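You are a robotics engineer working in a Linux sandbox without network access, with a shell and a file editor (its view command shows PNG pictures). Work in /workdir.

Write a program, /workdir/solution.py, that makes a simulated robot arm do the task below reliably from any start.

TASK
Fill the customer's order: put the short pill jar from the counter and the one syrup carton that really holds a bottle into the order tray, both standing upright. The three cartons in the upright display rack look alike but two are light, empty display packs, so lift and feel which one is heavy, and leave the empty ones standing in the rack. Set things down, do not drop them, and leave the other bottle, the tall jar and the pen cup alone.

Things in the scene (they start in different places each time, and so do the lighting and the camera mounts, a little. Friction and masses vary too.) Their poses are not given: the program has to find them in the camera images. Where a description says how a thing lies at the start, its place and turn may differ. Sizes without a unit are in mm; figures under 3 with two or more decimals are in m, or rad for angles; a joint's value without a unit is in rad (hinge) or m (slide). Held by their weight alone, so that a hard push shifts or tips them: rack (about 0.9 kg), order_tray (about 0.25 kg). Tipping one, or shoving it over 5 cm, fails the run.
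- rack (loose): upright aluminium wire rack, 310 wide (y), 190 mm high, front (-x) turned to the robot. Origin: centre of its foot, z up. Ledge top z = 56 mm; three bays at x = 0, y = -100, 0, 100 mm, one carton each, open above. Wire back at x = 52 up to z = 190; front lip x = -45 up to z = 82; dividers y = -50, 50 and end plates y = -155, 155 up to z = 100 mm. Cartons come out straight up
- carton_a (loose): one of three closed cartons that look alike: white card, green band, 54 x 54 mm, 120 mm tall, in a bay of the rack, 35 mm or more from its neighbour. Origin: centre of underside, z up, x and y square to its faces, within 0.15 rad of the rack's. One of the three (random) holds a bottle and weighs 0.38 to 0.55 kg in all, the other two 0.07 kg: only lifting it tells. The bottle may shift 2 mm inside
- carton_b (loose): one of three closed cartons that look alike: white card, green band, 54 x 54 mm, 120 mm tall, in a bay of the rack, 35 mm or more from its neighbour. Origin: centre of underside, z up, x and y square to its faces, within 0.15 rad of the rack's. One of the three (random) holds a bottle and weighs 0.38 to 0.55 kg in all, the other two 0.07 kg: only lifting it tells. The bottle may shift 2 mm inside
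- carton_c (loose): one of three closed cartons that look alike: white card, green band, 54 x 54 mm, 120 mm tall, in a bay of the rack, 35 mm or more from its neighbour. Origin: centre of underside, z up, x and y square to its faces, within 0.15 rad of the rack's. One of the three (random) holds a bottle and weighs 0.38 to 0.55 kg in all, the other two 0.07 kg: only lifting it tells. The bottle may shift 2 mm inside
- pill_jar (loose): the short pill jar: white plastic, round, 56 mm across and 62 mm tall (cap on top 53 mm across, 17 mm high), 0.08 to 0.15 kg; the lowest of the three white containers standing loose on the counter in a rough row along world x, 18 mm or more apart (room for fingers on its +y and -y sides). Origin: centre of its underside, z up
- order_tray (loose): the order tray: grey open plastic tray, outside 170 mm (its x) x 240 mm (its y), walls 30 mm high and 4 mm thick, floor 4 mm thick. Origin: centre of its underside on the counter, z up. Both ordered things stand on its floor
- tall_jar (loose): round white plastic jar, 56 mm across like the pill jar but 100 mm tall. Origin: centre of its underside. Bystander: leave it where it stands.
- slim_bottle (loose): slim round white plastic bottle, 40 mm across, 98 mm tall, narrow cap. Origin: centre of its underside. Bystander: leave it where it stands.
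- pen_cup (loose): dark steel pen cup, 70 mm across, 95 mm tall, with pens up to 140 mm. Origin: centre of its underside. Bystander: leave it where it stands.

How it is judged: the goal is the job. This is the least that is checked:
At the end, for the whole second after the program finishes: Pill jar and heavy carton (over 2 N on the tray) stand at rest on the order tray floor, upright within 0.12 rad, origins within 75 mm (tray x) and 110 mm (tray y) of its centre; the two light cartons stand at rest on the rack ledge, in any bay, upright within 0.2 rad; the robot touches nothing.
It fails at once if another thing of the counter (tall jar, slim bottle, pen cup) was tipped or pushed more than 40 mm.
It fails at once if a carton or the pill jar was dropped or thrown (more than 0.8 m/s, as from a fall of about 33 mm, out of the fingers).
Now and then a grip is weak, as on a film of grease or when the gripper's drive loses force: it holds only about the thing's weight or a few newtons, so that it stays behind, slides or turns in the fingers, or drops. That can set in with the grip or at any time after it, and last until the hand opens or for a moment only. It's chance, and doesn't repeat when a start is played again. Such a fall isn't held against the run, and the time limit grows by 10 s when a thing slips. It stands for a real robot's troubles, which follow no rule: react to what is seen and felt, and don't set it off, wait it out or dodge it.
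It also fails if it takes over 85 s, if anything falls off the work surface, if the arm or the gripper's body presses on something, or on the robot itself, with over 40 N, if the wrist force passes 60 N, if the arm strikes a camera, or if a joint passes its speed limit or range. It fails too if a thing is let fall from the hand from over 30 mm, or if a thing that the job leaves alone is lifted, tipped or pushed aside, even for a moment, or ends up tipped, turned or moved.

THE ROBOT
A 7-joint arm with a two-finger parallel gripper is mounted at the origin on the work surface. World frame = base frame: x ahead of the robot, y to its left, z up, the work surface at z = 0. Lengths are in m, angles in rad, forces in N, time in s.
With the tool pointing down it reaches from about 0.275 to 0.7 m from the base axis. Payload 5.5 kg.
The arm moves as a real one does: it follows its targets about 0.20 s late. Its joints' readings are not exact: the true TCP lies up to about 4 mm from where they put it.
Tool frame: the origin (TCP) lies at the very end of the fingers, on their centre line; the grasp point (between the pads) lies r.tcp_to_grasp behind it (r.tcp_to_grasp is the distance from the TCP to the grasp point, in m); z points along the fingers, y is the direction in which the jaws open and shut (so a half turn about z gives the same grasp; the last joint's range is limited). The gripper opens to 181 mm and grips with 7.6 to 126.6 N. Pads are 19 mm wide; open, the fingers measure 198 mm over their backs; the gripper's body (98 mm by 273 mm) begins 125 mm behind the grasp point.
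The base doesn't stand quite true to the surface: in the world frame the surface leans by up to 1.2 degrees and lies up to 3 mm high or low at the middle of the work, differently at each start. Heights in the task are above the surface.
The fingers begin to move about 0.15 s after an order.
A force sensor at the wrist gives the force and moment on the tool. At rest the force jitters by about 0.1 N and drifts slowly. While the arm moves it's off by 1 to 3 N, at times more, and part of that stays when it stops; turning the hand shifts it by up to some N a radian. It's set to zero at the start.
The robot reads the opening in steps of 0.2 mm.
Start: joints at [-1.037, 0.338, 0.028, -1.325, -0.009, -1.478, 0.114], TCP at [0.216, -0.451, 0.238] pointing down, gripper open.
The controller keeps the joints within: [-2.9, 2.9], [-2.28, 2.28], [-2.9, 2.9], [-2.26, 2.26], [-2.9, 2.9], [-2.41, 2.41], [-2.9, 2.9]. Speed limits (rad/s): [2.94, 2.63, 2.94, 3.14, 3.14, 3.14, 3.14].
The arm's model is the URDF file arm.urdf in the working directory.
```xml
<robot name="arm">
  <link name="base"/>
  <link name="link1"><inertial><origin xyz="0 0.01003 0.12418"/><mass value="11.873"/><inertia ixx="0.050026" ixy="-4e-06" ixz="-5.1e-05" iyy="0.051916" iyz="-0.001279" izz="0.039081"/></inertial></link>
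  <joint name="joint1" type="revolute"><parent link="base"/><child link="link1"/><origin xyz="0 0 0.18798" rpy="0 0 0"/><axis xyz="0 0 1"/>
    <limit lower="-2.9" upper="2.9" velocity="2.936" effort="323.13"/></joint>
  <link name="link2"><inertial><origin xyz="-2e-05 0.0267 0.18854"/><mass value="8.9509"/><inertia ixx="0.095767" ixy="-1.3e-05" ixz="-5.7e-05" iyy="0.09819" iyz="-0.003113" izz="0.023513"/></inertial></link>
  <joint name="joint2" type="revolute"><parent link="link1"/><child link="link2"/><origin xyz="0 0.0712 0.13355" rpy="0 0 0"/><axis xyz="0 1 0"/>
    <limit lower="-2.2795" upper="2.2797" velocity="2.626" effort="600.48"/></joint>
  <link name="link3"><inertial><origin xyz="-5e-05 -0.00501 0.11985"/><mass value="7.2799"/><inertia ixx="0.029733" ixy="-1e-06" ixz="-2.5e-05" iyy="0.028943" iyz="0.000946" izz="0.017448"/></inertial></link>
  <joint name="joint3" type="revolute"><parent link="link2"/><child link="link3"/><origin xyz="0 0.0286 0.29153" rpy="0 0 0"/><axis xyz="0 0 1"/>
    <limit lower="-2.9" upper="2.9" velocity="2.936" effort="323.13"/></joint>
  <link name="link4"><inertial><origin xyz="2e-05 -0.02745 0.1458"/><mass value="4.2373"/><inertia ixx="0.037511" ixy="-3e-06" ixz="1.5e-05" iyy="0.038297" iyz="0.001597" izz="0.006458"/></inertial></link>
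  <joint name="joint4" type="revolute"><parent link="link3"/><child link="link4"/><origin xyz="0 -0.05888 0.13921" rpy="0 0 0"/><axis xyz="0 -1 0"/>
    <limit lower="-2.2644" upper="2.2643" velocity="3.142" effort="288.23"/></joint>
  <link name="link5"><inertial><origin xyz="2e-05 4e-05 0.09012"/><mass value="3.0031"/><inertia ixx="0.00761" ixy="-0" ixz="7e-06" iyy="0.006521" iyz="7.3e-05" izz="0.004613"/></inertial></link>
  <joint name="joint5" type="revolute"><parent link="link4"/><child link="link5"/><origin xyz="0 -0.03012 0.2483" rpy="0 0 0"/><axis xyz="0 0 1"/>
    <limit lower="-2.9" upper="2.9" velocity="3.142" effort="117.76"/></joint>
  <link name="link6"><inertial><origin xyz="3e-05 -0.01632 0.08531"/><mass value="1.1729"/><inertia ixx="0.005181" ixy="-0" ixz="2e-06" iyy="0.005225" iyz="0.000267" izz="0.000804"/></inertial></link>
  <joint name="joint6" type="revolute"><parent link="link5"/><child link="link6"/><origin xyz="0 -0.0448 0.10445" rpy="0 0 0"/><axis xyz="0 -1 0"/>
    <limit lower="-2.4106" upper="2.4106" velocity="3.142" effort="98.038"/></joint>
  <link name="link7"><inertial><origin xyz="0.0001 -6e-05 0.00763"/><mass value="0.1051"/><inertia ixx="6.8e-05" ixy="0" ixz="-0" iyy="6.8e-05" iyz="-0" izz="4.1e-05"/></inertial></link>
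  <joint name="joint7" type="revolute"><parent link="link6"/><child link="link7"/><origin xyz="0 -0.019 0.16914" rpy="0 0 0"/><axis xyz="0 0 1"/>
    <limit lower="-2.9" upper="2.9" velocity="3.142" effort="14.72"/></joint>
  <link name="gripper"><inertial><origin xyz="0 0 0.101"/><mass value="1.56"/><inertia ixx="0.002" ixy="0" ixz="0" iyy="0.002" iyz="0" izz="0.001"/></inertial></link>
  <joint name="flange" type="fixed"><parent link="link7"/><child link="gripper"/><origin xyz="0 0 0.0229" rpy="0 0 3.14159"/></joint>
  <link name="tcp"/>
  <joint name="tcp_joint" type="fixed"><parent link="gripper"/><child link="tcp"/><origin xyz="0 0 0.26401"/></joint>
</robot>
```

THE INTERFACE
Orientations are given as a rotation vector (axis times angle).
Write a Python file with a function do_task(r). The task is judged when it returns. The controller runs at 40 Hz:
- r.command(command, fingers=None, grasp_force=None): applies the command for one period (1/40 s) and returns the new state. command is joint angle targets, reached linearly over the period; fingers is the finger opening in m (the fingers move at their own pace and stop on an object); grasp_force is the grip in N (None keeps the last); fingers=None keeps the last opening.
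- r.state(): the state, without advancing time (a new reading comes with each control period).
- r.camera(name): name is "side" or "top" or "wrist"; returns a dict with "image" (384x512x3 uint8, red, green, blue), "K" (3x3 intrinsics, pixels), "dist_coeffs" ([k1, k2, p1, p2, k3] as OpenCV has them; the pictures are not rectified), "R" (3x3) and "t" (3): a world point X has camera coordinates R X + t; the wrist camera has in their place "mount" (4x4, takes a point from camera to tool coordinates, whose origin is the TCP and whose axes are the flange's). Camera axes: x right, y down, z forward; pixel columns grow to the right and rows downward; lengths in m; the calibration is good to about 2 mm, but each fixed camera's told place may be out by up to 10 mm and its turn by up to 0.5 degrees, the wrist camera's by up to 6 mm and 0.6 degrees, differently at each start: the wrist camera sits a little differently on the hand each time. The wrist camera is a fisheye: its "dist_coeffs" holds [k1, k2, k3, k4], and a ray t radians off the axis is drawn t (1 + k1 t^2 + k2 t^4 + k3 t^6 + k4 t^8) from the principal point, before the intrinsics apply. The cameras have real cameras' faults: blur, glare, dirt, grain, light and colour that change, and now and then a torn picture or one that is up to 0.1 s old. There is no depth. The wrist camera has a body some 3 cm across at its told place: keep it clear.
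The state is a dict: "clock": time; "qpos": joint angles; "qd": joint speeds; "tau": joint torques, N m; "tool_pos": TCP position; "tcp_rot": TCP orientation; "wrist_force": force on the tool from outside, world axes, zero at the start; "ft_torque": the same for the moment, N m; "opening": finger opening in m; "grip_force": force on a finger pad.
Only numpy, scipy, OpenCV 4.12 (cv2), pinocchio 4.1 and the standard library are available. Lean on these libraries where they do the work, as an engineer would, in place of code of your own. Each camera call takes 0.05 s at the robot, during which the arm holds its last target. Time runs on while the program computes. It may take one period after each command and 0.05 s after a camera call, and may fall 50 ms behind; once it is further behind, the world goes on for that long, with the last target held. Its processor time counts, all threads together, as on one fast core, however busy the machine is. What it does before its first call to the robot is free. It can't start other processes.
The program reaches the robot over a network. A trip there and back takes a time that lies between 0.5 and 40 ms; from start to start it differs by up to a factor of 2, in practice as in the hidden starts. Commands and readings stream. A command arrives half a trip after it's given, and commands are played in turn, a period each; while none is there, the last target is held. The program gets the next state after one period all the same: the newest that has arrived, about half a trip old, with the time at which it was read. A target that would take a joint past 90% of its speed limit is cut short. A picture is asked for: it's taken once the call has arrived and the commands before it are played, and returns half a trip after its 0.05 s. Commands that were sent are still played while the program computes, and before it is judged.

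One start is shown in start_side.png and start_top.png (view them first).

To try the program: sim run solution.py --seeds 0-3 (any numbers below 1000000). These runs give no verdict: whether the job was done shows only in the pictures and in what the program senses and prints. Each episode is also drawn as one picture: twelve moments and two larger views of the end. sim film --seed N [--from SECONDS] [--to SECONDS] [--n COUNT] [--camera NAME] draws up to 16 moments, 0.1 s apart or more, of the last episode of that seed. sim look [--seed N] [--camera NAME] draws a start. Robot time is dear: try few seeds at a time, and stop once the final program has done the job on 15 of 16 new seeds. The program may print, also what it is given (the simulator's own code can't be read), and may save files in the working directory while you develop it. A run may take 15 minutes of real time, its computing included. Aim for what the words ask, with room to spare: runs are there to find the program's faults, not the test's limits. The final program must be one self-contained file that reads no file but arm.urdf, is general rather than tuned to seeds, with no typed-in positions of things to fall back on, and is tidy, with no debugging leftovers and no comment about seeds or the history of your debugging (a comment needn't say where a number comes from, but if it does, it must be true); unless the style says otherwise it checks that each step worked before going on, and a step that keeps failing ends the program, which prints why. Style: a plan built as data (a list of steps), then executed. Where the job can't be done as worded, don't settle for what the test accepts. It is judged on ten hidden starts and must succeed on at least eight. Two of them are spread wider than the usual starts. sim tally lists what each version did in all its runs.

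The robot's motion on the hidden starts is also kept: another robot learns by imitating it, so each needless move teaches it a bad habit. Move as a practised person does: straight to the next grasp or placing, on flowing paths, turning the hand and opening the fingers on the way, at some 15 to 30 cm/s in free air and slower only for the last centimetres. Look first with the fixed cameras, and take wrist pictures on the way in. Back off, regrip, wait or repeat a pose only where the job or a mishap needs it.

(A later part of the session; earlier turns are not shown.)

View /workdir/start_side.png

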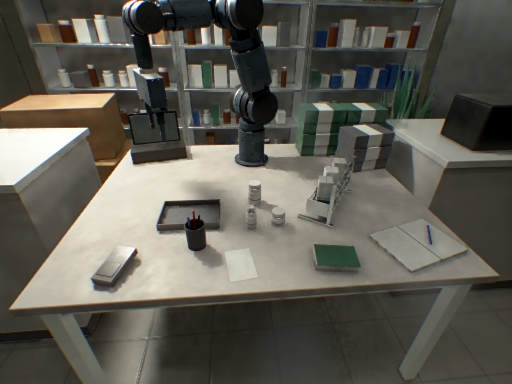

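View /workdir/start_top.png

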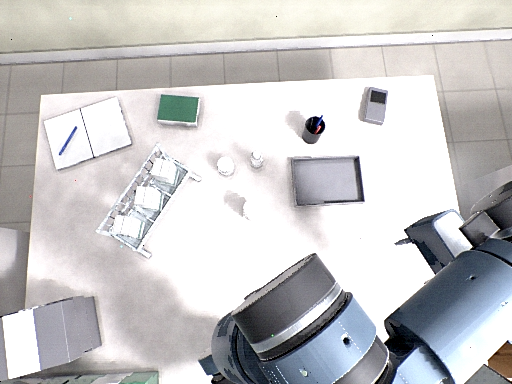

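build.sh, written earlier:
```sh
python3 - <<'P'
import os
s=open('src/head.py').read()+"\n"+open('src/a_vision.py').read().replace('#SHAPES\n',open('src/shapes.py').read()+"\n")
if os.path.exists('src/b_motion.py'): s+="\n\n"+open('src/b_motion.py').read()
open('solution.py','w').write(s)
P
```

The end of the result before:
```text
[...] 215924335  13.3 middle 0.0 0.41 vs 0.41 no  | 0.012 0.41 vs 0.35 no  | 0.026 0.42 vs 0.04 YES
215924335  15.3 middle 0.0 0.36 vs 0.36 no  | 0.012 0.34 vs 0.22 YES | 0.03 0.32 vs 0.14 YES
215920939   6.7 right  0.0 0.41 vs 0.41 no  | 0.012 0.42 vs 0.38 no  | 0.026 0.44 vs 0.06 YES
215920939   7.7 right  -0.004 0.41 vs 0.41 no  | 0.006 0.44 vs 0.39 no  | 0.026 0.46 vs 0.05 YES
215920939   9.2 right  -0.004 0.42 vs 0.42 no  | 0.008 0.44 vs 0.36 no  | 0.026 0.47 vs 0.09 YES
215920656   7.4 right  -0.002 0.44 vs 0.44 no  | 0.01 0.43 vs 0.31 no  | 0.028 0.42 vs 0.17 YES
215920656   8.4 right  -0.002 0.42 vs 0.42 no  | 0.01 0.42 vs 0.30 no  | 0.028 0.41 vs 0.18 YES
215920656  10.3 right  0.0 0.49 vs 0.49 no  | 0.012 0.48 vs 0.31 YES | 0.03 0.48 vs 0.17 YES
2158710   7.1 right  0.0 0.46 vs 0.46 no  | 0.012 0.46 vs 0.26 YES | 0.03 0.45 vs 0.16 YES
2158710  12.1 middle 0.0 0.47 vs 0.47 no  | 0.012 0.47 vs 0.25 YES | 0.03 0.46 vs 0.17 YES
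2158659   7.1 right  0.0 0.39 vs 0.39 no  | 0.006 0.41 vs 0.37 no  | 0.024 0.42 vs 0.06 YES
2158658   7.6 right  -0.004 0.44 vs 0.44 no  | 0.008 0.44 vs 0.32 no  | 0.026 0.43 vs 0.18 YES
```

```bash
cd /workdir; python3 - <<'E'
from ed import Ed
with Ed('src/a_vision.py') as e:
    e.rep("        return slides[value.argmax()] if value.max() > 1.3 * value[slides < 0.005].max() + 0.05 else 0.0","""        best = value.argmax()
        plain = slides[best] > 0.009 and value[best] > max(value[slides < 0.005].max() + 0.07, SEEN)
        return slides[best] if plain else 0.0""")
with Ed('src/head.py') as e:
    e.rep("\nDT =","""EMPTY = 0.0505                 # an opening below this means that nothing is between the fingers
ON_CAP = 0.0545                # and one below this, that they hold the pill jar by its cap

DT =""")
with Ed('src/b_motion.py') as e:
    e.between('    def halt(self)','    def solve','''    def halt(self, at=None):
        """Drop the rest of the motion and stay at a tool vector, by default where the hand is now."""
        self.guide = tool_vector(self.measured()) if at is None else at
        self.trail = collections.deque([self.guide] * len(self.KERNEL), maxlen=len(self.KERNEL))

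    def coast(self):
        """Stop at the last target sent, but go no lower."""
        target = self.KERNEL @ np.array(self.trail)
        target[2] = max(target[2], self.state["tool_pos"][2])
        self.halt(target)

''')
    e.rep('''        self.slid = 0.0

''','''        self.slid = 0.0              # how far the held item has slid since then
        self.opening = self.arm.fingers

''')
    e.rep('''        self.weights = {}
        self.empty_force = np.zeros(3)
        self.slid = 0.0              # how far the held item has slid since then
        self.opening = self.arm.fingers
''','''        self.slid = 0.0              # how far the item has slid since
        self.opening = self.arm.fingers      # at which the fingers came around it
        self.empty_force = np.zeros(3)
        self.weights = {}
''')
    e.between('    def check_hold','    def over_origin','''    def note_slide(self, distance):
        """The held item has slid down: set it straight back if it is still over its place, or else allow for it."""
        self.slid += distance
        self.scene.local[self.held] = pose(*-distance * self.actual()[2, :3]) @ self.scene.local[self.held]
        message = f"the {self.held} slid {1000 * distance:.0f} mm in the fingers"
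        if self.over_origin():
            raise Mishap(message)
        print(message)

    def check_carton(self):
        """Look whether the held carton has slid."""
        if not upright(self.actual() @ self.scene.local[self.held]) or self.actual()[2, 2] > -0.9:
            return
        farthest = GRIPS[self.held].depths[0] - self.slid
        if self.over_origin():
            farthest = min(farthest, (self.actual() - self.taken_from)[2, 3] + 0.004)
        slide = self.scene.carton_slide(self.look()[0], self.held, farthest)
        if slide:
            self.note_slide(slide)

    def watch(self):
        """Raise a Mishap on a knock, on losing the item, or on a failing grip while it can be set straight back."""
        arm, item = self.arm, self.held
        if np.linalg.norm(arm.force(2) - self.empty_force) > 16:
            arm.halt()
            raise Mishap("the hand met something")
        if item and arm.state["opening"] < EMPTY:
            raise Mishap(f"the {item} slipped out of the fingers")
        if item and arm.state["grip_force"] < 0.4 * arm.squeeze and self.over_origin():
            raise Mishap(f"the grip on the {item} went weak")
        if item == PILL_JAR and arm.state["opening"] < ON_CAP < self.width and not self.slid:
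            self.note_slide(max(self.scene.local[item][2, 3] - 0.045, -0.03) * -1)

''')
    e.rep("self.note_slide(max(self.scene.local[item][2, 3] - 0.045, -0.03) * -1)","self.note_slide(np.clip(0.048 - self.scene.local[item][2, 3], 0.005, 0.03))")
    e.rep("        self.empty_force = np.zeros(3)\n","        self.width = 0.0             # at which they closed on it\n        self.empty_force = np.zeros(3)\n")
    e.rep("self.taken_from, self.slid = self.actual(), 0.0",'self.taken_from, self.slid, self.width = self.actual(), 0.0, arm.state["opening"]')
    e.rep('''arm.state["opening"] < grip.width - 0.01)
        if abs(arm.state["opening"] - grip.width) > 0.006:''','''arm.state["opening"] < EMPTY)
        if not EMPTY < arm.state["opening"] < grip.width + 0.005:''')
    e.between('        if item in CARTONS and item not in self.weights:\n            self.go','    def put_back','''        if item in CARTONS and item not in self.weights:
            self.go(self.origin, 0.016, GENTLE)
            arm.wait(1, lambda: arm.lag() < 0.004)
            arm.wait(0.15)
            weight = (self.empty_force - arm.force(8))[2]
            self.watch()
            self.check_carton()
            print(f"the {item} weighs {weight:.1f} N")
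            self.weights[item] = weight

''')
    e.rep('"""Check the grip, raise the item a little, and see that it comes along. A carton is weighed."""','"""Check that the fingers hold the item. A carton of unknown weight is raised a little and weighed."""')
    e.rep("Job.lift, carton","Job.take, carton"); e.rep("Job.lift, PILL","Job.take, PILL"); e.rep("def lift(","def take(")
    e.rep('''        looks = [(left, self.check_hold) for left in ((far - 0.03, 0.07) if far > 0.3 else (0.07,))]''','''        looks = [(left, self.check_carton) for left in (far - 0.02, 0.09) if item in CARTONS and far > 0.15]''')
    e.rep('def set_down(self, goal, doubt):','def set_down(self, goal, doubt, speed=BRISK):')
    e.rep('''            speed = np.clip(4 * (height - doubt), CREEP, BRISK)
            there = arm.advance(self.to_robot(goal(max(height - 0.01, -doubt))), speed)''','''            there = arm.advance(self.to_robot(goal(max(height - 0.01, -doubt))),
                                np.clip(4 * (height - doubt), CREEP, speed))''')
    e.rep('if arm.state["opening"] < GRIPS[item].width - 0.008:\n                raise','if arm.state["opening"] < EMPTY:\n                raise')
    e.between('    def withdraw','    def inspect','''    def withdraw(self, item):
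        self.rise(0.15)

''')
    e.rep('    def origin(self','''    def rise(self, height):
        """Straight up, gently at first, until the fingertips are at least this high."""
        start = self.guided()
        for up, speed in ((0.01, GENTLE), (1.0, 0.2)):
            self.go(lambda up: pose(z=up) @ start, np.clip(height - start[2, 3], 0, up), speed)
        self.arm.wait(1, lambda: self.arm.lag() < 0.008)

    def origin(self''')
    e.between('        arm = self.arm\n        gripped','\n\nStep =','''        arm = self.arm
        arm.coast()
        if self.held:
            arm.wait(0.6, lambda: arm.state["opening"] < EMPTY or arm.lag() < 0.003)
        if self.held and arm.state["opening"] > EMPTY:
            if not self.over_origin():
                self.travel(self.origin, self.width, 0.05)
            self.set_down(self.origin, 0.002, GENTLE)
            if self.look(item)[1][item] >= SEEN:
                return
        elif self.held:
            self.let_go()
        arm.fingers = self.opening
        self.rise(0.22)
        arm.wait(0.3)
        self.search_for(item)
''')
    e.rep('''        self.held, arm.fingers = None, self.opening
        arm.wait(1, lambda: arm.state["opening"] > GRIPS[item].width + 0.003)''','''        self.held, arm.fingers = None, self.opening''')
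    e.rep('''        self.let_go()

    def let_go''','''        self.let_go()
        arm.wait(1, lambda: arm.state["opening"] > GRIPS[item].width + 0.003)
        if arm.state["opening"] < GRIPS[item].width + 0.003:
            raise Mishap("the fingers did not open")

    def let_go''')
    e.rep("steps, lost = collections.deque(plan), None","steps = collections.deque(plan)")
E
cat > mt.py <<'E'
from lg import *
A=[]
for f in sorted(glob.glob('logs/*'))[-int(sys.argv[1]):]:
    log,pics,sn=pickle.load(open(f,'rb'));M0=pics[6][1]['mount'];M=sn[-1][5]['wrist'];E=np.linalg.solve(M0,M)
    tip=S.moved(np.linalg.inv(M),np.zeros(3))-S.moved(np.linalg.inv(M0),np.zeros(3))
    A.append(np.r_[E[:3,3],S.pin.log3(E[:3,:3]),M0[:3,:3]@tip,sn[-1][5]['arm'][:3,3]]*1e3);print(f,A[-1].round(1))
print(np.mean(A,0).round(1),np.std(A,0).round(1))
E
sh build.sh; cat > rn.sh <<'E'
sim run dev.py --seeds $1 > run_$1.txt; grep -v -e "  look" -e "^ *\[0" -e doubt -e inside -e printed -e drawn -e "slip?" -e "  inspect" run_$1.txt | cut -c1-260
E
sh rn.sh 5-10; python3 mt.py 10
```

```text
seed 5: ran (27.55 s, 1.07 s of it while the program computed)
  peaks (forces smoothed over 0.04 s; joint_speed as a share of its limit): {'wrist_N': 22.66, 'joint_speed': 0.24}
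       grasp right carton [0.   0.   0.06] 0.024 room 0.0178
       jars 0.37560183450600754
    the right carton weighs 0.4 N
       touch 8.12 [0.0012 0.0006 0.0048] [ 2.9  0.2 16. ]
       grasp middle carton [0.   0.   0.06] 0.024 room 0.0150
    the middle carton weighs 3.9 N
       place [ 0.    -0.06   0.393] room 0.0207
       touch 17.67 [ 0.0003  0.0001 -0.002 ] [ 2.7  2.3 10.6]
       grasp pill jar [0.   0.   0.04] 0.024 room 0.0195
       place [0.    0.045 0.393] room 0.0167
       touch 24.64 [-0.0001 -0.0002 -0.0001] [-0.8  0.9 16.1]
    the order is filled
    LOG 216165479
seed 6: ran (20.8 s, 1.06 s of it while the program computed)
  peaks (forces smoothed over 0.04 s; joint_speed as a share of its limit): {'wrist_N': 21.7, 'joint_speed': 0.6}
       grasp right carton [0.   0.   0.04] 0.024 room 0.0125
       jars 0.3838843352030254
    the right carton weighs 4.3 N
       place [ 0.    -0.06   0.393] room 0.0207
       touch 11.39 [ 0.0001 -0.0001  0.0007] [ 1.9  4.9 14.2]
       grasp pill jar [5.69 0.   0.04] 0.024 room 0.0360
       place [0.    0.045 0.   ] room 0.0188
       touch 17.96 [0.0002 0.0002 0.0007] [-1.1  2.3 17. ]
    the order is filled
    LOG 216157421
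seed 7: ran (32.44 s, 0.93 s of it while the program computed)
  peaks (forces smoothed over 0.04 s; joint_speed as a share of its limit): {'wrist_N': 22.13, 'joint_speed': 0.33}
       grasp right carton [0.   0.   0.04] 0.024 room 0.0155
       jars 0.37816242483820395
    the right carton weighs 0.5 N
       touch 8.03 [ 0.0001 -0.     -0.    ] [ 1.3 -1.5  8.4]
       grasp middle carton [0.   0.   0.06] 0.024 room 0.0110
    the middle carton weighs 0.7 N
       touch 13.38 [ 0.0003  0.0002 -0.0001] [-1.5  2.4 15. ]
       grasp left carton [0.   0.   0.06] 0.024 room 0.0135
    the left carton weighs 4.3 N
       place [ 0.    -0.06   0.393] room 0.0207
       touch 23.04 [ 0.0001 -0.0003 -0.0001] [ 1.6  3.4 16.4]
       grasp pill jar [0.39 0.   0.04] 0.024 room 0.0360
       place [0.    0.045 0.   ] room 0.0175
       touch 29.57 [0.0004 0.0006 0.    ] [-0.5  1.   8.1]
    the order is filled
    LOG 216168410
seed 8: ran (21.83 s, 1.09 s of it while the program computed)
  peaks (forces smoothed over 0.04 s; joint_speed as a share of its limit): {'wrist_N': 21.23, 'joint_speed': 0.31}
       grasp right carton [0.   0.   0.06] 0.024 room 0.0180
       re-found right carton [ 0.00618439 -0.09586709] -0.0021859096949483903 0.0045 -0.103 0.3927
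       jars 0.439388213449431
    the right carton weighs 4.2 N
       place [ 0.   -0.06  0.  ] room 0.0250
       touch 12.34 [ 0.0002 -0.0004  0.0005] [ 4.6  2.4 17.3]
       grasp pill jar [0.   0.   0.04] 0.024 room 0.0212
       place [0.    0.045 0.   ] room 0.0190
       touch 18.92 [-0.     -0.0001 -0.0006] [-0.4  2.9 16.1]
    the order is filled
    LOG 216159245
seed 9: ran (23.99 s, 1.0 s of it while the program computed)
  peaks (forces smoothed over 0.04 s; joint_speed as a share of its limit): {'wrist_N': 20.65, 'joint_speed': 0.51}
       grasp right carton [0.   0.   0.04] 0.024 room 0.0140
       jars 0.4044278605053611
    the right carton weighs 4.1 N
       place [ 0.    -0.06   0.393] room 0.0207
       touch 12.62 [-0.0002 -0.0003  0.0038] [ 1.8  5.3 12.5]
       grasp pill jar [0.2  0.   0.04] 0.024 room 0.0360
       place [0.    0.045 0.   ] room 0.0183
       touch 21.15 [-0.0001 -0.0003  0.0013] [-0.4  4.5 16.8]
    the order is filled
    LOG 216184168
seed 10: ran (33.53 s, 1.41 s of it while the program computed)
  peaks (forces smoothed over 0.04 s; joint_speed as a share of its limit): {'wrist_N': 21.63, 'joint_speed': 0.29}
       grasp right carton [0.   0.   0.04] 0.024 room 0.0169
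       jars 0.46198477218075185
    the right carton weighs 0.4 N
       touch 8.65 [ 0.0004  0.0002 -0.    ] [ 2.3  2.  12.1]
       grasp middle carton [0.   0.   0.06] 0.024 room 0.0133
    the middle carton weighs 0.2 N
       touch 14.00 [-0.0002  0.0007 -0.0002] [-2.5  0.9 15.6]
       grasp left carton [0.   0.   0.04] 0.024 room 0.0155
    the left carton weighs 4.7 N
       place [ 0.    -0.06   0.393] room 0.0207
       touch 23.26 [ 0.0003 -0.0003  0.0107] [ 2.5  5.1 18.7]
       grasp pill jar [6.09 0.   0.04] 0.024 room 0.0173
       place [0.    0.045 5.89 ] room 0.0191
       touch 30.68 [0.0002 0.0002 0.0011] [-0.8  2.6 15.4]
    the order is filled
    LOG 216195917
6 run
logs/215920656.pkl [-0.   2.6  0.7  1.2 -1.4  3.8  2.5  0.5 -0.2 -2.2  0.7  0.2]
logs/215920939.pkl [-0.5  0.5  3.9  2.9 -1.1  2.   0.7  0.8 -3.9  0.9  1.6  1.4]
logs/215924335.pkl [-1.3 -1.8 -0.2  7.  -3.1 -2.7 -3.6  2.  -0.8  6.8  5.7  0.6]
logs/215927868.pkl [ 3.4 -0.6  1.5  7.6  0.5  3.  -2.  -3.5 -2.3 -1.5  7.3 -0.4]
logs/216157421.pkl [-1.4  0.6  5.6  7.8 -3.   4.1  0.1  2.3 -5.9  2.1  6.4  0.1]
logs/216159245.pkl [ 1.9 -0.4  2.5  4.4 -3.1 -0.8 -0.9 -1.1 -3.   1.3 -1.3  2.2]
logs/216165479.pkl [-1.7  6.7  2.6  6.7 -1.4  0.2  5.5  2.1 -1.5  1.7  4.6  0.9]
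logs/216168410.pkl [ 1.3  1.4  3.2  8.4 -2.5  4.9  0.1 -0.5 -3.5  0.3  1.  -1.6]
logs/216184168.pkl [-2.6  1.6  2.9  5.1 -2.9  0.8  1.   3.4 -2.9  7.1  6.9  1.4]
logs/216195917.pkl [ 3.5 -1.1 -1.   5.2  0.1  3.5 -2.6 -3.5  0.3  3.5  6.7  1.6]
[ 0.3  0.9  2.2  5.6 -1.8  1.9  0.1  0.3 -2.4  2.   4.   0.6] [2.1 2.3 1.9 2.2 1.3 2.3 2.5 2.3 1.8 2.9 3.  1.1]
```

```bash
cd /workdir; grep -e "slip?" -e seed run_5-10.txt | grep -v drawn| cut -c1-40 | tr '\n' ' '; echo; python3 lg.py f 216165479 6.0 8.3 4; echo; python3 lg.py f 216195917 22.0 23.3 5; python3 - <<'E'
from lg import *
for t in ('216157421','216184168'):
    log,pics,sn=load(t); V=np.array([l[3]['qd'] for l in log]); i=np.abs(V).max(1).argmax()
    for l in log[i-16:i+12:4]: print('%.2f'%l[3]['clock'],l[3]['tool_pos'],l[0],l[3]['qd'].round(1))
    print(min(l[0][3] for l in log),max(l[0][3] for l in log))
E
python3 clr.py 216157421 216184168 216195917 216168410
```

View /workdir/pics/z2.png

```text
seed 5: ran (27.55 s, 1.07 s of it while        slip? 0.0 0.48 vs 0.48        slip? 0.0 0.51 vs 0.51        slip? 0.0 0.50 vs 0.50        slip? -0.004 0.34 vs 0.34 seed 6: ran (20.8 s, 1.06 s of it while         slip? -0.004 0.24 vs 0.24        slip? -0.004 0.20 vs 0.20        slip? -0.004 0.26 vs 0.26 seed 7: ran (32.44 s, 0.93 s of it while        slip? 0.002 0.49 vs 0.49        slip? 0.0 0.46 vs 0.46        slip? 0.002 0.47 vs 0.47        slip? 0.002 0.45 vs 0.45        slip? -0.002 0.50 vs 0.50 seed 8: ran (21.83 s, 1.09 s of it while        slip? -0.002 0.41 vs 0.41        slip? 0.002 0.50 vs 0.50        slip? 0.002 0.49 vs 0.49 seed 9: ran (23.99 s, 1.0 s of it while         slip? 0.0 0.44 vs 0.44        slip? 0.0 0.42 vs 0.42        slip? -0.002 0.39 vs 0.39 seed 10: ran (33.53 s, 1.41 s of it whil        slip? 0.0 0.43 vs 0.43        slip? -0.002 0.31 vs 0.31        slip? -0.002 0.25 vs 0.25        slip? 0.004 0.32 vs 0.32        slip? 0.0 0.31 vs 0.31 
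6.017 [586.  235.8 122.3] cmd z 120.1 F [ 0.  -0.6 -0.5] M [-0.05  0.    0.02] w 78.1 g 0.0/25.0 c 0
6.300 [586.4 236.  120.7] cmd z 120.2 F [-0.9 -0.9  5.4] M [-0.06  0.25  0.02] w 53.8 g 25.0/25.0 c 0
6.400 [586.4 236.  120.7] cmd z 121.0 F [-1.2 -1.1  5.5] M [-0.13  0.38  0.02] w 53.8 g 25.0/25.0 c 0
6.500 [586.4 236.  120.7] cmd z 124.0 F [-1.2 -1.   5.6] M [-0.14  0.38  0.02] w 53.8 g 25.0/25.0 c 0
6.600 [586.4 236.  120.7] cmd z 129.1 F [-1.3 -1.1  5.4] M [-0.15  0.38  0.02] w 53.8 g 25.0/25.0 c 0
6.700 [585.  235.3 120.7] cmd z 133.8 F [1.  0.1 1.5] M [ 0.05 -0.35  0.03] w 53.8 g 25.0/25.0 c 1
6.800 [582.9 234.3 123.3] cmd z 136.2 F [-0.7 -1.2 -1.1] M [-0.08  0.02  0.04] w 53.8 g 25.0/25.0 c 0
6.900 [584.4 235.  128. ] cmd z 136.7 F [ 0.1 -0.4 -1.5] M [-0.04 -0.02  0.03] w 53.8 g 25.0/25.0 c 0
7.000 [585.4 235.5 132.2] cmd z 136.7 F [ 0.4 -0.5 -0.7] M [-0.05 -0.    0.02] w 53.8 g 25.0/25.0 c 0
7.100 [585.8 235.7 134.8] cmd z 136.7 F [-0.2 -0.9 -0.7] M [-0.07 -0.01  0.02] w 53.8 g 25.0/25.0 c 0
7.267 [585.9 235.8 136.1] cmd z 136.6 F [ 0.5 -1.2 -0.9] M [-0.08 -0.02  0.04] w 54.0 g 7.8/8.0 c 5
7.367 [586.  235.8 136.2] cmd z 136.0 F [ 0.1 -0.9 -1. ] M [-0.07  0.    0.03] w 54.0 g 8.0/8.0 c 0
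7.467 [586.  235.8 136.2] cmd z 133.7 F [-0.1 -1.  -1. ] M [-0.07 -0.01  0.05] w 54.0 g 8.0/8.0 c 0
7.567 [586.  235.8 136.2] cmd z 130.5 F [-0.2 -0.9 -0.9] M [-0.05  0.01  0.03] w 54.0 g 8.0/8.0 c 0
7.667 [587.3 236.5 136.2] cmd z 127.8 F [-1.  -0.8 -1.1] M [-0.08  0.04  0.03] w 54.0 g 8.0/8.0 c 0
7.767 [589.  237.3 134.9] cmd z 125.7 F [ 0.5 -0.5 -0.5] M [-0.05 -0.02  0.03] w 54.0 g 8.0/8.0 c 0
7.867 [587.9 236.8 132. ] cmd z 123.9 F [-0.1 -1.1 -1.1] M [-0.08  0.02  0.03] w 54.0 g 8.0/8.0 c 0
7.967 [587.5 236.6 129.7] cmd z 122.1 F [ 0.4 -0.4 -0.7] M [-0.05  0.03  0.02] w 54.0 g 8.0/8.0 c 0
8.067 [587.3 236.4 126.8] cmd z 120.4 F [ 0.5 -0.8 -0.6] M [-0.06  0.01  0.03] w 54.0 g 8.0/8.0 c 0
8.167 [587.8 236.7 124.5] cmd z 125.5 F [-0.6  1.4 17.7] M [0.71 0.29 0.04] w 54.0 g 8.0/8.0 c 0
8.267 [587.7 236.6 123.9] cmd z 125.5 F [ 1.  -0.1 15.2] M [ 0.23 -0.25  0.02] w 54.0 g 8.0/8.0 c 0

22.000 [ 537.8 -274.4  156.5] cmd z 138.6 F [-0.3 -1.6 -4.9] M [-0.06  0.02  0.01] w 53.8 g 25.0/25.0 c 1
22.183 [ 540.6 -316.7  144.9] cmd z 132.6 F [ 1.6 -2.6 -5.1] M [-0.3  -0.03  0.01] w 53.8 g 25.0/25.0 c 0
22.308 [ 541.2 -335.2  139.1] cmd z 127.3 F [ 0.2 -0.1 -4.6] M [ 0.01  0.06 -0.  ] w 53.8 g 11.0/11.0 c 0
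22.433 [ 543.4 -352.3  135.6] cmd z 118.9 F [ 0.5 -0.6 -4.5] M [-0.07 -0.    0.01] w 53.8 g 11.0/11.0 c 0
22.558 [ 543.7 -366.7  127.8] cmd z 106.4 F [ 0.8 -2.  -5.4] M [-0.2  -0.07  0.02] w 53.8 g 11.0/11.0 c 0
22.683 [ 542.8 -373.6  115.7] cmd z 96.5 F [-0.5 -1.2 -6.1] M [-0.03  0.14  0.  ] w 53.8 g 11.0/11.0 c 0
22.808 [ 545.  -377.1  105.9] cmd z 90.5 F [ 0.5 -0.4 -4.8] M [-0.08 -0.07  0.01] w 53.8 g 11.0/11.0 c 0
22.933 [ 543.3 -376.6   96.7] cmd z 86.9 F [-0.4 -0.3 -5.7] M [0.01 0.03 0.  ] w 53.8 g 11.0/11.0 c 0
23.058 [ 542.9 -376.9   91. ] cmd z 84.4 F [ 0.5 -0.5 -4.5] M [-0.01 -0.01  0.02] w 53.8 g 11.0/11.0 c 0
23.183 [ 542.6 -377.1   87.1] cmd z 82.2 F [ 0.1 -0.3 -4.7] M [-0.01 -0.    0.02] w 53.8 g 11.0/11.0 c 0
7.61 [0.672 0.116 0.22 ] [ 0.22   0.905  0.158 -0.3   -0.129 -1.939 -0.822] [-0.   0.2  0.1  1.  -0.1 -0.8  0. ]
7.71 [0.674 0.111 0.237] [ 0.187  0.875  0.338 -0.3   -0.278 -1.977 -0.799] [-0.1  0.   0.9  0.6 -0.8 -0.6  0.1]
7.81 [0.672 0.112 0.245] [ 0.15   0.85   0.518 -0.3   -0.423 -2.017 -0.779] [-0.3 -0.1  1.5  0.2 -1.2 -0.5  0.2]
7.91 [0.669 0.115 0.255] [ 0.106  0.827  0.698 -0.3   -0.567 -2.061 -0.762] [-0.3 -0.2  1.7  0.1 -1.4 -0.4  0.2]
8.01 [0.668 0.114 0.269] [ 0.067  0.807  0.716 -0.3   -0.577 -2.086 -0.752] [-0.4 -0.3  1.8  0.  -1.4 -0.5  0.2]
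8.11 [0.666 0.111 0.283] [ 0.085  0.818  0.536 -0.297 -0.433 -2.059 -0.768] [-0.4 -0.2  0.8  0.  -0.3 -0.2  0.1]
8.21 [0.664 0.098 0.292] [ 0.072  0.791  0.356 -0.395 -0.273 -1.977 -0.775] [-0.1 -0.  -0.8 -0.   0.6  0.  -0. ]
-1.496655278395252 -0.2967267591992583
11.01 [ 0.565 -0.395  0.164] [-0.595  1.009  0.001 -0.423 -0.007 -1.714 -0.912] [-0.3  0.5  0.   0.8 -0.  -0.3  0.1]
11.18 [ 0.563 -0.434  0.154] [-0.617  1.075  0.001 -0.301 -0.007 -1.77  -0.906] [-0.2  0.5 -0.   0.9  0.  -0.3  0. ]
11.28 [ 0.56  -0.45   0.148] [-0.658  1.064  0.17  -0.3   -0.159 -1.781 -0.876] [-0.2  0.4  0.1  0.7 -0.2 -0.3  0.1]
11.38 [ 0.553 -0.47   0.145] [-0.703  1.058  0.35  -0.3   -0.319 -1.796 -0.847] [-0.3  0.1  0.9  0.4 -0.9 -0.2  0.2]
11.47 [ 0.552 -0.481  0.14 ] [-0.717  1.067  0.392 -0.3   -0.358 -1.792 -0.84 ] [-0.4 -0.   1.5  0.1 -1.2 -0.2  0.2]
11.57 [ 0.558 -0.486  0.134] [-0.705  1.085  0.32  -0.3   -0.295 -1.769 -0.848] [-0.2  0.   0.9  0.  -0.6 -0.   0.1]
11.68 [ 0.56  -0.488  0.128] [-0.692  1.102  0.24  -0.3   -0.223 -1.748 -0.858] [-0.   0.1 -0.1  0.  -0.   0.1  0. ]
-1.7345923341153058 -0.2999938221382989
216157421 {'hand-right carton': (1, 0), 'held-rack': (1, 0), 'hand-pill jar': (1, 0)}
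216184168 {'hand-right carton': (1, 0), 'held-rack': (1, 0), 'hand-pill jar': (1, 0)}
216195917 {'hand-right carton': (1, 0), 'held-rack': (1, 0), 'hand-middle carton': (1, 0), 'hand-left carton': (1, 0), 'hand-pill jar': (1, 0)}
216168410 {'hand-right carton': (1, 0), 'held-rack': (0.4, 6.6), 'hand-rack': (1, 0), 'hand-middle carton': (1, 0), 'hand-left carton': (1, 0), 'hand-pill jar': (1, 0)}
```

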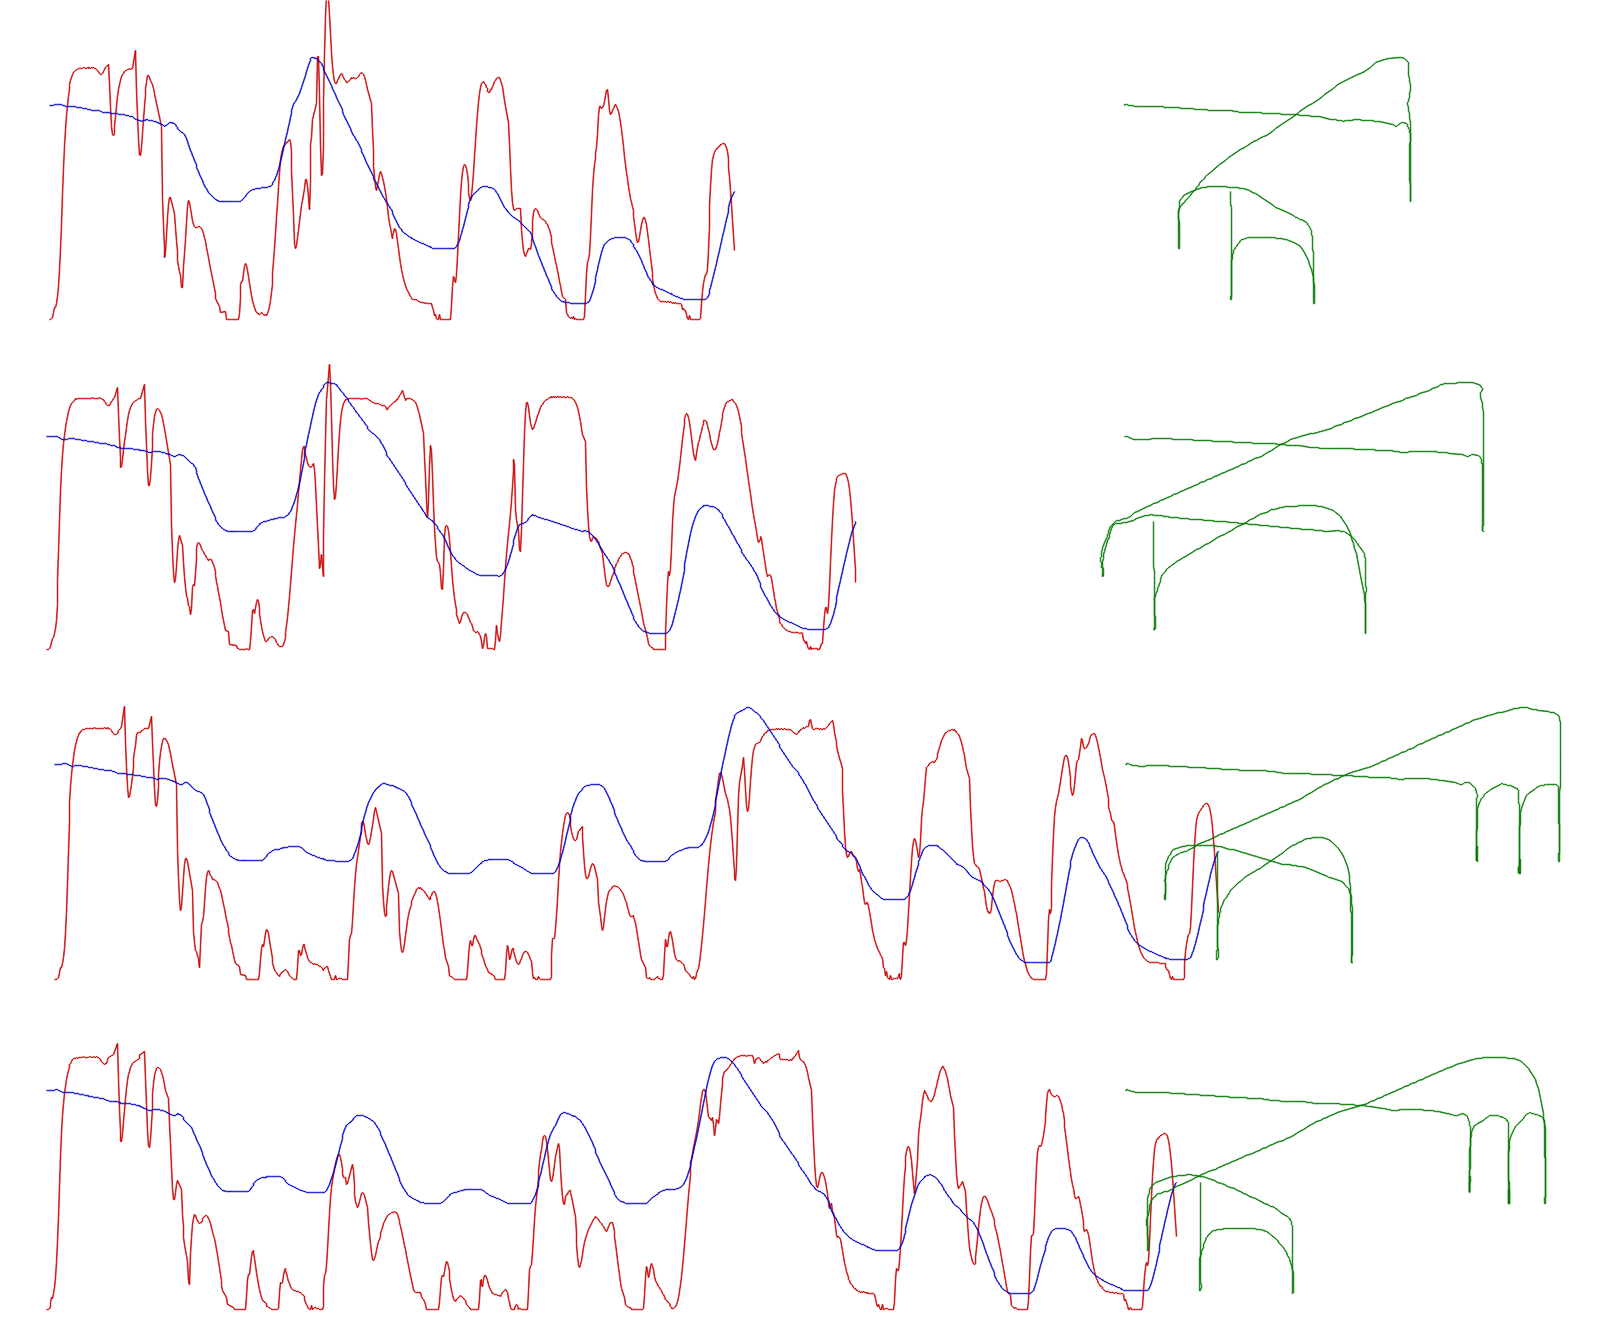

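```bash
cd /workdir; python3 - <<'E'
from ed import Ed
with Ed('src/b_motion.py') as e:
    e.between('    def solve','    def can_reach','''    def solve(self, q, target):
        """Inverse kinematics from q with the spare joint at zero. At the end of the elbow's travel the tool leans
        instead. Returns the joint angles and the error left."""
        q, weights = q.copy(), np.array([1, 1, 1, 0.06, 0.06, 0.06])
        q[2] *= 0.9
        for _ in range(4):
            J = pin.computeFrameJacobian(MODEL, self.data, q, self.tcp, pin.LOCAL_WORLD_ALIGNED) * weights[:, None]
            T = pin.updateFramePlacement(MODEL, self.data, self.tcp)
            error = np.r_[target[:3, 3] - T.translation, pin.log3(target[:3, :3] @ T.rotation.T)]
            J[:, 2] = 0
            step = np.linalg.solve(J.T @ J + 1e-6 * np.eye(7), J.T @ (weights * error))
            bend = np.clip(q[3] + step[3], -2.2, -0.36) - q[3]
            if abs(bend - step[3]) > 1e-9:
                rest, J[:, 3] = weights * error - bend * J[:, 3], 0
                step = np.linalg.solve(J.T @ J + 1e-6 * np.eye(7), J.T @ rest) + bend * np.eye(7)[3]
            q = np.clip(q + step, MODEL.lowerPositionLimit + 0.05, MODEL.upperPositionLimit - 0.05)
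        return q, np.linalg.norm(error)

''')
    e.between('    def can_reach','    def tick','''    def can_reach(self, target):
        """Whether the arm gets to a tool pose, and nearly so a little above it, with its wrist neither straight
        nor folded on the way."""
        q, end = self.q, tool_vector(target)
        for p in np.linspace(self.guide, end + (0, 0, 0.06, 0, 0, 0), 8)[1:]:
            q, lean = self.solve(q, tool_pose(p))
            if not 0.3 < -q[5] < 2.2:
                return False
        return lean < 0.03 and self.solve(q, target)[1] < 0.002

''')
    e.rep('''        margin = np.minimum(0.012 + 0.3 * length * np.minimum(share, 1 - share), 0.03)
''','''        first, last = (np.clip(beside[:, [i]] - 0.002, 0.004, 0.012) for i in (0, -1))
        gone = 0.3 * length * share[:, None]
        margin = np.minimum(np.minimum(first + gone, last + gone[::-1]), 0.03)
''')
    e.rep('beside < margin[:, None]','beside < margin')
    e.between('            looks = [(0.08, lambda','        self.arm.fingers = self.opening\n        self.go(goal, 0.012','''            far = np.hypot(*away[:2])
            looks = [(0.08, lambda: self.sight(item))] if far > 0.13 else []
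            if not self.weights and far > 0.45:
                looks[:0] = [(0.42, lambda: scene.keep(self.look("tray", "cup", *JARS)[0])),
                             (0.24, lambda: scene.keep(self.look("fingers", "rack", *JARS)[0]))]
            self.travel(goal, self.opening, mouth + 0.04, looks)
            self.line_up(item, goal, mouth)
''')
    e.rep('    def choose(self','''    def line_up(self, item, goal, mouth):
        """Take a last look on the way down; hold above the item, `mouth` over the goal, while its place is unsure."""
        allowed = max((self.opening - GRIPS[item].width) / 6, 0.0025)
        self.go(goal, mouth + 0.024, 0.1)
        for _ in range(3):
            before = tool_vector(self.to_robot(goal()))
            self.sight(item)
            change = tool_vector(self.to_robot(goal())) - before
            self.go(goal, mouth + 0.012, 0.1)
            print("   doubt %.4f" % self.scene.doubt(item), change.round(4))
            if self.scene.doubt(item) < allowed and np.hypot(*change[:2]) < 1.5 * allowed and abs(change[3]) < 0.12:
                return
            self.arm.wait(0.8, lambda: self.arm.lag() < 0.003)
        raise Mishap(f"the wrist camera does not show where the {item} is")

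    def choose(self''')
    e.rep('''            self.look("fingers", *dict.fromkeys((item, *JARS)))
            return''','''            view, quality = self.look("fingers", *dict.fromkeys((item, *JARS)))
            for name in ("rack", "tray") if quality[item] < SEEN else ():
                self.scene.fuse(view, name)
            return''')
E
cat > fault.py <<'E'

import os as _os
_MODE=open('mode.txt').read().split()
_deliver=Job.deliver; _done=set()
def _d(self,item):
    kind='jar' if item==PILL_JAR else 'carton'
    if 'tip'+kind in _MODE and kind not in _done:
        _done.add(kind); rng=np.random.default_rng()
        inside=self.scene.where('hand',item); pr=self.scene.prisms()
        for _ in range(500):
            xy=np.array([rng.uniform(.33,.62),rng.uniform(-.4,.15)]); yaw=rng.uniform(-2,2); tilt=rng.choice([-1,1])*(0.6 if kind=='carton' else 0.95)
            T=pose(*xy,0.028*abs(np.sin(tilt))+0.004,yaw)@twist((0,0,0,0,tilt,0)); c=np.r_[xy+0.06*np.sign(tilt)*np.array([np.cos(yaw),np.sin(yaw)]),0]
            P=np.array([np.r_[xy,0],c,2*c-np.r_[xy,0]]); tp=pr[pr[:,6]>0.008]
            if gaps(tp,P)[0].min()>0.05 and clearance(pr,[T@inside],hand_points(.09))[0]>0.012 and self.arm.can_reach(self.to_robot(T@inside)): break
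        print('TIP at',xy.round(3),'top towards',round(wrapped(yaw+(tilt<0)*np.pi),2))
        goal=lambda up=0.0: pose(z=up)@T@inside
        self.travel(goal,0.056,0.05); self.set_down(goal,0.008); self.arm.wait(0.6)
        raise Mishap('TEST: tipped over')
    _deliver(self,item)
Job.deliver=_d
_cmd=_R.command; _st={'n':0,'on':False,'last':None}
def _c(s,q,f=None,g=None):
    if f==0 and _st['last']!=0:
        _st['n']+=1; m=[x for x in _MODE if x[:-1] in('grease','drive') and int(x[-1])==_st['n']]
        _st['on']=m and m[0][:-1]; _st['z']=s.r.state()['tool_pos'][2]; _st['t']=s.r.state()['clock']
        if _st['on']: print('TEST',m)
    if f!=0: _st['on']=False
    _st['last']=f
    if _st['on']:
        now=s.r.state(); rise=now['tool_pos'][2]-_st['z']; jar=_st['z']<0.06
        if now['clock']>_st['t']+0.45 and rise<(0.044 if jar else 0.052):
            st=dict(_cmd(s,q,0.058,g)); st['opening']=(0.0557 if rise<0.026 else 0.0529) if jar else 0.0538; st['grip_force']=g if _st['on']=='grease' else 2.0
            return st
    return _cmd(s,q,f,g)
_R.command=_c
E
echo 'cat dev.py fault.py > devf.py' >> build.sh; sed 's/dev.py/devf.py/' rn.sh > rf.sh; sh build.sh
echo "grease1 grease3" > mode.txt; sh rf.sh 6-6; echo "drive1 drive3" > mode.txt; sh rf.sh 9-9;  echo "tipcarton" > mode.txt; sh rf.sh 3-4
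```

```text
seed 6: ran (40.67 s, 2.09 s of it while the program computed)
  peaks (forces smoothed over 0.04 s; joint_speed as a share of its limit): {'wrist_N': 20.86, 'joint_speed': 0.39}
       grasp right carton [0.   0.   0.04] 0.024 room 0.0125
    TEST ['grease1']
       jars 0.36382668259193707
    the right carton weighs -0.3 N
       touch 8.08 [ 0.0001  0.     -0.0001] [-0.9 -0.8 -0.1]
       grasp middle carton [0.   0.   0.04] 0.024 room 0.0157
    the middle carton weighs 0.4 N
       touch 12.88 [ 0.0002  0.     -0.0001] [ 2.1 -0.9 11. ]
       grasp left carton [0.   0.   0.06] 0.024 room 0.0141
    TEST ['grease3']
    the left carton weighs -0.6 N
       touch 18.02 [ 0.0002 -0.0002 -0.0001] [-0.9 -0.6 -0.2]
    18.1 s, expect_heavy: none of the cartons felt heavy
       grasp right carton [0.   0.   0.04] 0.024 room 0.0145
    21.4 s, take: the grip on the right carton went weak
       touch 22.45 [0.0021 0.     0.0013] [ 3.5 -0.9 10.7]
       finds [([0.007, -0.1, 0.0], 1, 0.64), ([0.007, -0.1, 0.0], 1, 0.64), ([0.742, -0.078, 0.002], 1, 0.41), ([0.552, 0.102, 0.002], 1, 0.28), ([0.597, 0.065, 0.002], 1, 0.19), ([0.547, 0.097, 0.002], 1, 0.39), ([0.898, 0.145, 0.03], 0, 0.43), ([0.845, 0.158
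       relocated [[0.485, -0.875, 0.0, 0.669], [0.875, 0.485, 0.0, 0.12], [0.0, -0.0, 1.0, 0.056]] 0.42118861888841097
       grasp right carton [0.   0.   0.04] 0.024 room 0.0154
    the right carton weighs 3.6 N
       place [ 0.    -0.06   0.393] room 0.0207
       touch 31.23 [0.0003 0.     0.0043] [ 1.1  0.5 11.8]
       grasp pill jar [5.69 0.   0.04] 0.024 room 0.0359
       place [0.    0.045 0.   ] room 0.0196
       touch 37.80 [-0.0001 -0.0003  0.0002] [-1.5  2.3 16.3]
    the order is filled
    LOG 216357863
1 run
seed 9: ran (11.33 s, 0.66 s of it while the program computed)
  peaks (forces smoothed over 0.04 s; joint_speed as a share of its limit): {'wrist_N': 56.44, 'joint_speed': 0.25}
       grasp right carton [0.   0.   0.04] 0.024 room 0.0140
    TEST ['drive1']
       jars 0.4087902001445295
    6.0 s, take: the grip on the right carton went weak
       touch 6.08 [ 0. -0.  0.] [-2.   0.8  5.3]
       grasp right carton [0.   0.   0.04] 0.024 room 0.0162
    7.1 s, take: the hand met something
       touch 7.14 [ 0.002  -0.0001 -0.0005] [0.6 1.8 7. ]
       grasp right carton [0.   0.   0.04] 0.024 room 0.0158
    TEST ['drive3']
    8.2 s, take: the hand met something
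       touch 8.22 [ 0.0017  0.0008 -0.0004] [-3.6 -1.1 15. ]
       grasp right carton [0.   0.   0.04] 0.024 room 0.0146
    9.1 s, take: the hand met something
       touch 9.13 [-0.0001 -0.     -0.0005] [-6.8  0.9 13.5]
       grasp right carton [0.   0.   0.04] 0.024 room 0.0143
    10.0 s, take: the hand met something
    giving up: the hand met something
    LOG 216377081
1 run
seed 3: ran (36.73 s, 6.03 s of it while the program computed)
  peaks (forces smoothed over 0.04 s; joint_speed as a share of its limit): {'wrist_N': 17.08, 'joint_speed': 0.58}
       grasp right carton [0.   0.   0.06] 0.024 room 0.0118
       jars 0.3962906923099648
    the right carton weighs 3.6 N
    TIP at [ 0.568 -0.245] top towards -1.94
       touch 11.75 [-0.0001 -0.0001 -0.0055] [-1.1 -2.7  5.7]
    12.6 s, _d: TEST: tipped over
       finds [([0.568, -0.245, 0.014], 1, 0.27), ([-0.003, -0.108, 0.0], 1, 0.21), ([0.518, -0.368, 0.002], 1, 0.6), ([0.575, -0.223, 0.002], 1, 0.55), ([0.575, -0.223, 0.002], 1, 0.56), ([0.578, -0.22, 0.002], 1, 0.57), ([0.557, -0.276, 0.03], 0, 1.25), ([0.5
       relocated [[-0.0, 0.93, -0.368, 0.557], [-0.0, -0.368, -0.93, -0.276], [-1.0, -0.0, 0.0, 0.03]] 0.7744831363581357
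       grasp right carton [ 0.   -0.95  0.06] 0.024 room 0.0107
       place [ 0.   -0.06  0.  ] room 0.0250
       touch 20.53 [-0.0394  0.0288  0.0102] [ 8.4 -3.  10. ]
       grasp pill jar [5.89 0.   0.04] 0.024 room 0.0360
       place [0.    0.045 0.785] room 0.0188
       touch 27.06 [ 0.     -0.     -0.0001] [-0.7  2.8  8.7]
       finds [([0.483, -0.326, 0.0], 1, 0.28), ([-0.006, -0.103, 0.0], 1, 0.5), ([0.551, -0.311, 0.002], 1, 0.76), ([0.548, -0.311, 0.002], 1, 0.84), ([0.548, -0.323, 0.002], 1, 0.79), ([0.558, -0.358, 0.002], 1, 0.56), ([0.566, -0.351, 0.03], 0, 1.02), ([0.45
       relocated [[0.0, 0.249, 0.968, 0.452], [-0.0, 0.968, -0.249, -0.319], [-1.0, 0.0, 0.0, 0.03]] 0.6204671383686527
    28.6 s, inspect: the right carton does not stand in the tray
    28.6 s, reach: the hand cannot get at the right carton
       finds [([0.452, -0.319, 0.03], 0, 1.13), ([-0.016, -0.103, 0.0], 1, 0.47), ([0.549, -0.316, 0.002], 1, 0.83), ([0.546, -0.316, 0.002], 1, 0.87), ([0.556, -0.349, 0.002], 1, 0.52), ([0.559, -0.344, 0.002], 1, 0.52), ([0.567, -0.352, 0.03], 0, 1.12), ([0.
       relocated [[0.0, 0.265, 0.964, 0.452], [-0.0, 0.964, -0.265, -0.318], [-1.0, 0.0, 0.0, 0.03]] 0.650310672310119
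    31.3 s, reach: the hand cannot get at the right carton
       finds [([0.452, -0.318, 0.03], 0, 1.14), ([-0.009, -0.11, 0.0], 1, 0.47), ([0.549, -0.318, 0.002], 1, 0.82), ([0.547, -0.316, 0.002], 1, 0.87), ([0.619, -0.311, 0.002], 1, 0.57), ([0.557, -0.348, 0.002], 1, 0.53), ([0.451, -0.317, 0.03], 0, 1.14), ([0.5
       relocated [[0.0, 0.265, 0.964, 0.452], [-0.0, 0.964, -0.265, -0.318], [-1.0, 0.0, 0.0, 0.03]] 0.6691247593041751
    32.9 s, reach: the hand cannot get at the right carton
       finds [([0.452, -0.318, 0.03], 0, 1.13), ([-0.006, -0.103, 0.0], 1, 0.47), ([0.55, -0.318, 0.002], 1, 0.83), ([0.547, -0.315, 0.002], 1, 0.88), ([0.557, -0.348, 0.002], 1, 0.53), ([0.547, -0.315, 0.002], 1, 0.84), ([0.451, -0.317, 0.03], 0, 1.11), ([0.5
       relocated [[-0.0, 0.257, 0.967, 0.451], [0.0, 0.967, -0.257, -0.319], [-1.0, -0.0, -0.0, 0.03]] 0.6648133647406993
    34.6 s, reach: the hand cannot get at the right carton
    giving up: the hand cannot get at the right carton
    LOG 216425193
seed 4: ran (13.12 s, 0.91 s of it while the program computed)
  peaks (forces smoothed over 0.04 s; joint_speed as a share of its limit): {'wrist_N': 46.82, 'joint_speed': 0.26}
       grasp right carton [0.   0.   0.06] 0.024 room 0.0144
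       jars 0.42026402295652937
    6.4 s, take: the grip on the right carton went weak
       touch 7.50 [0.0022 0.0009 0.001 ] [ 2.4  4.6 15.5]
       grasp right carton [0.   0.   0.04] 0.024 room 0.0184
    8.5 s, take: the hand met something
       touch 8.57 [-0.0001  0.0001 -0.0002] [-0.9 -0.  12.6]
       grasp right carton [0.   0.   0.04] 0.024 room 0.0179
    9.5 s, take: the hand met something
       touch 9.50 [ 0.0004  0.0001 -0.0002] [-2.5 -0.5 11.4]
       grasp right carton [0.   0.   0.04] 0.024 room 0.0169
    10.7 s, take: the hand met something
       touch 10.75 [ 0.0001  0.     -0.0001] [-0.5  1.7  9.5]
       grasp right carton [0.   0.   0.04] 0.024 room 0.0170
    11.8 s, take: the hand met something
    giving up: the hand met something
    LOG 216397314
2 run
```

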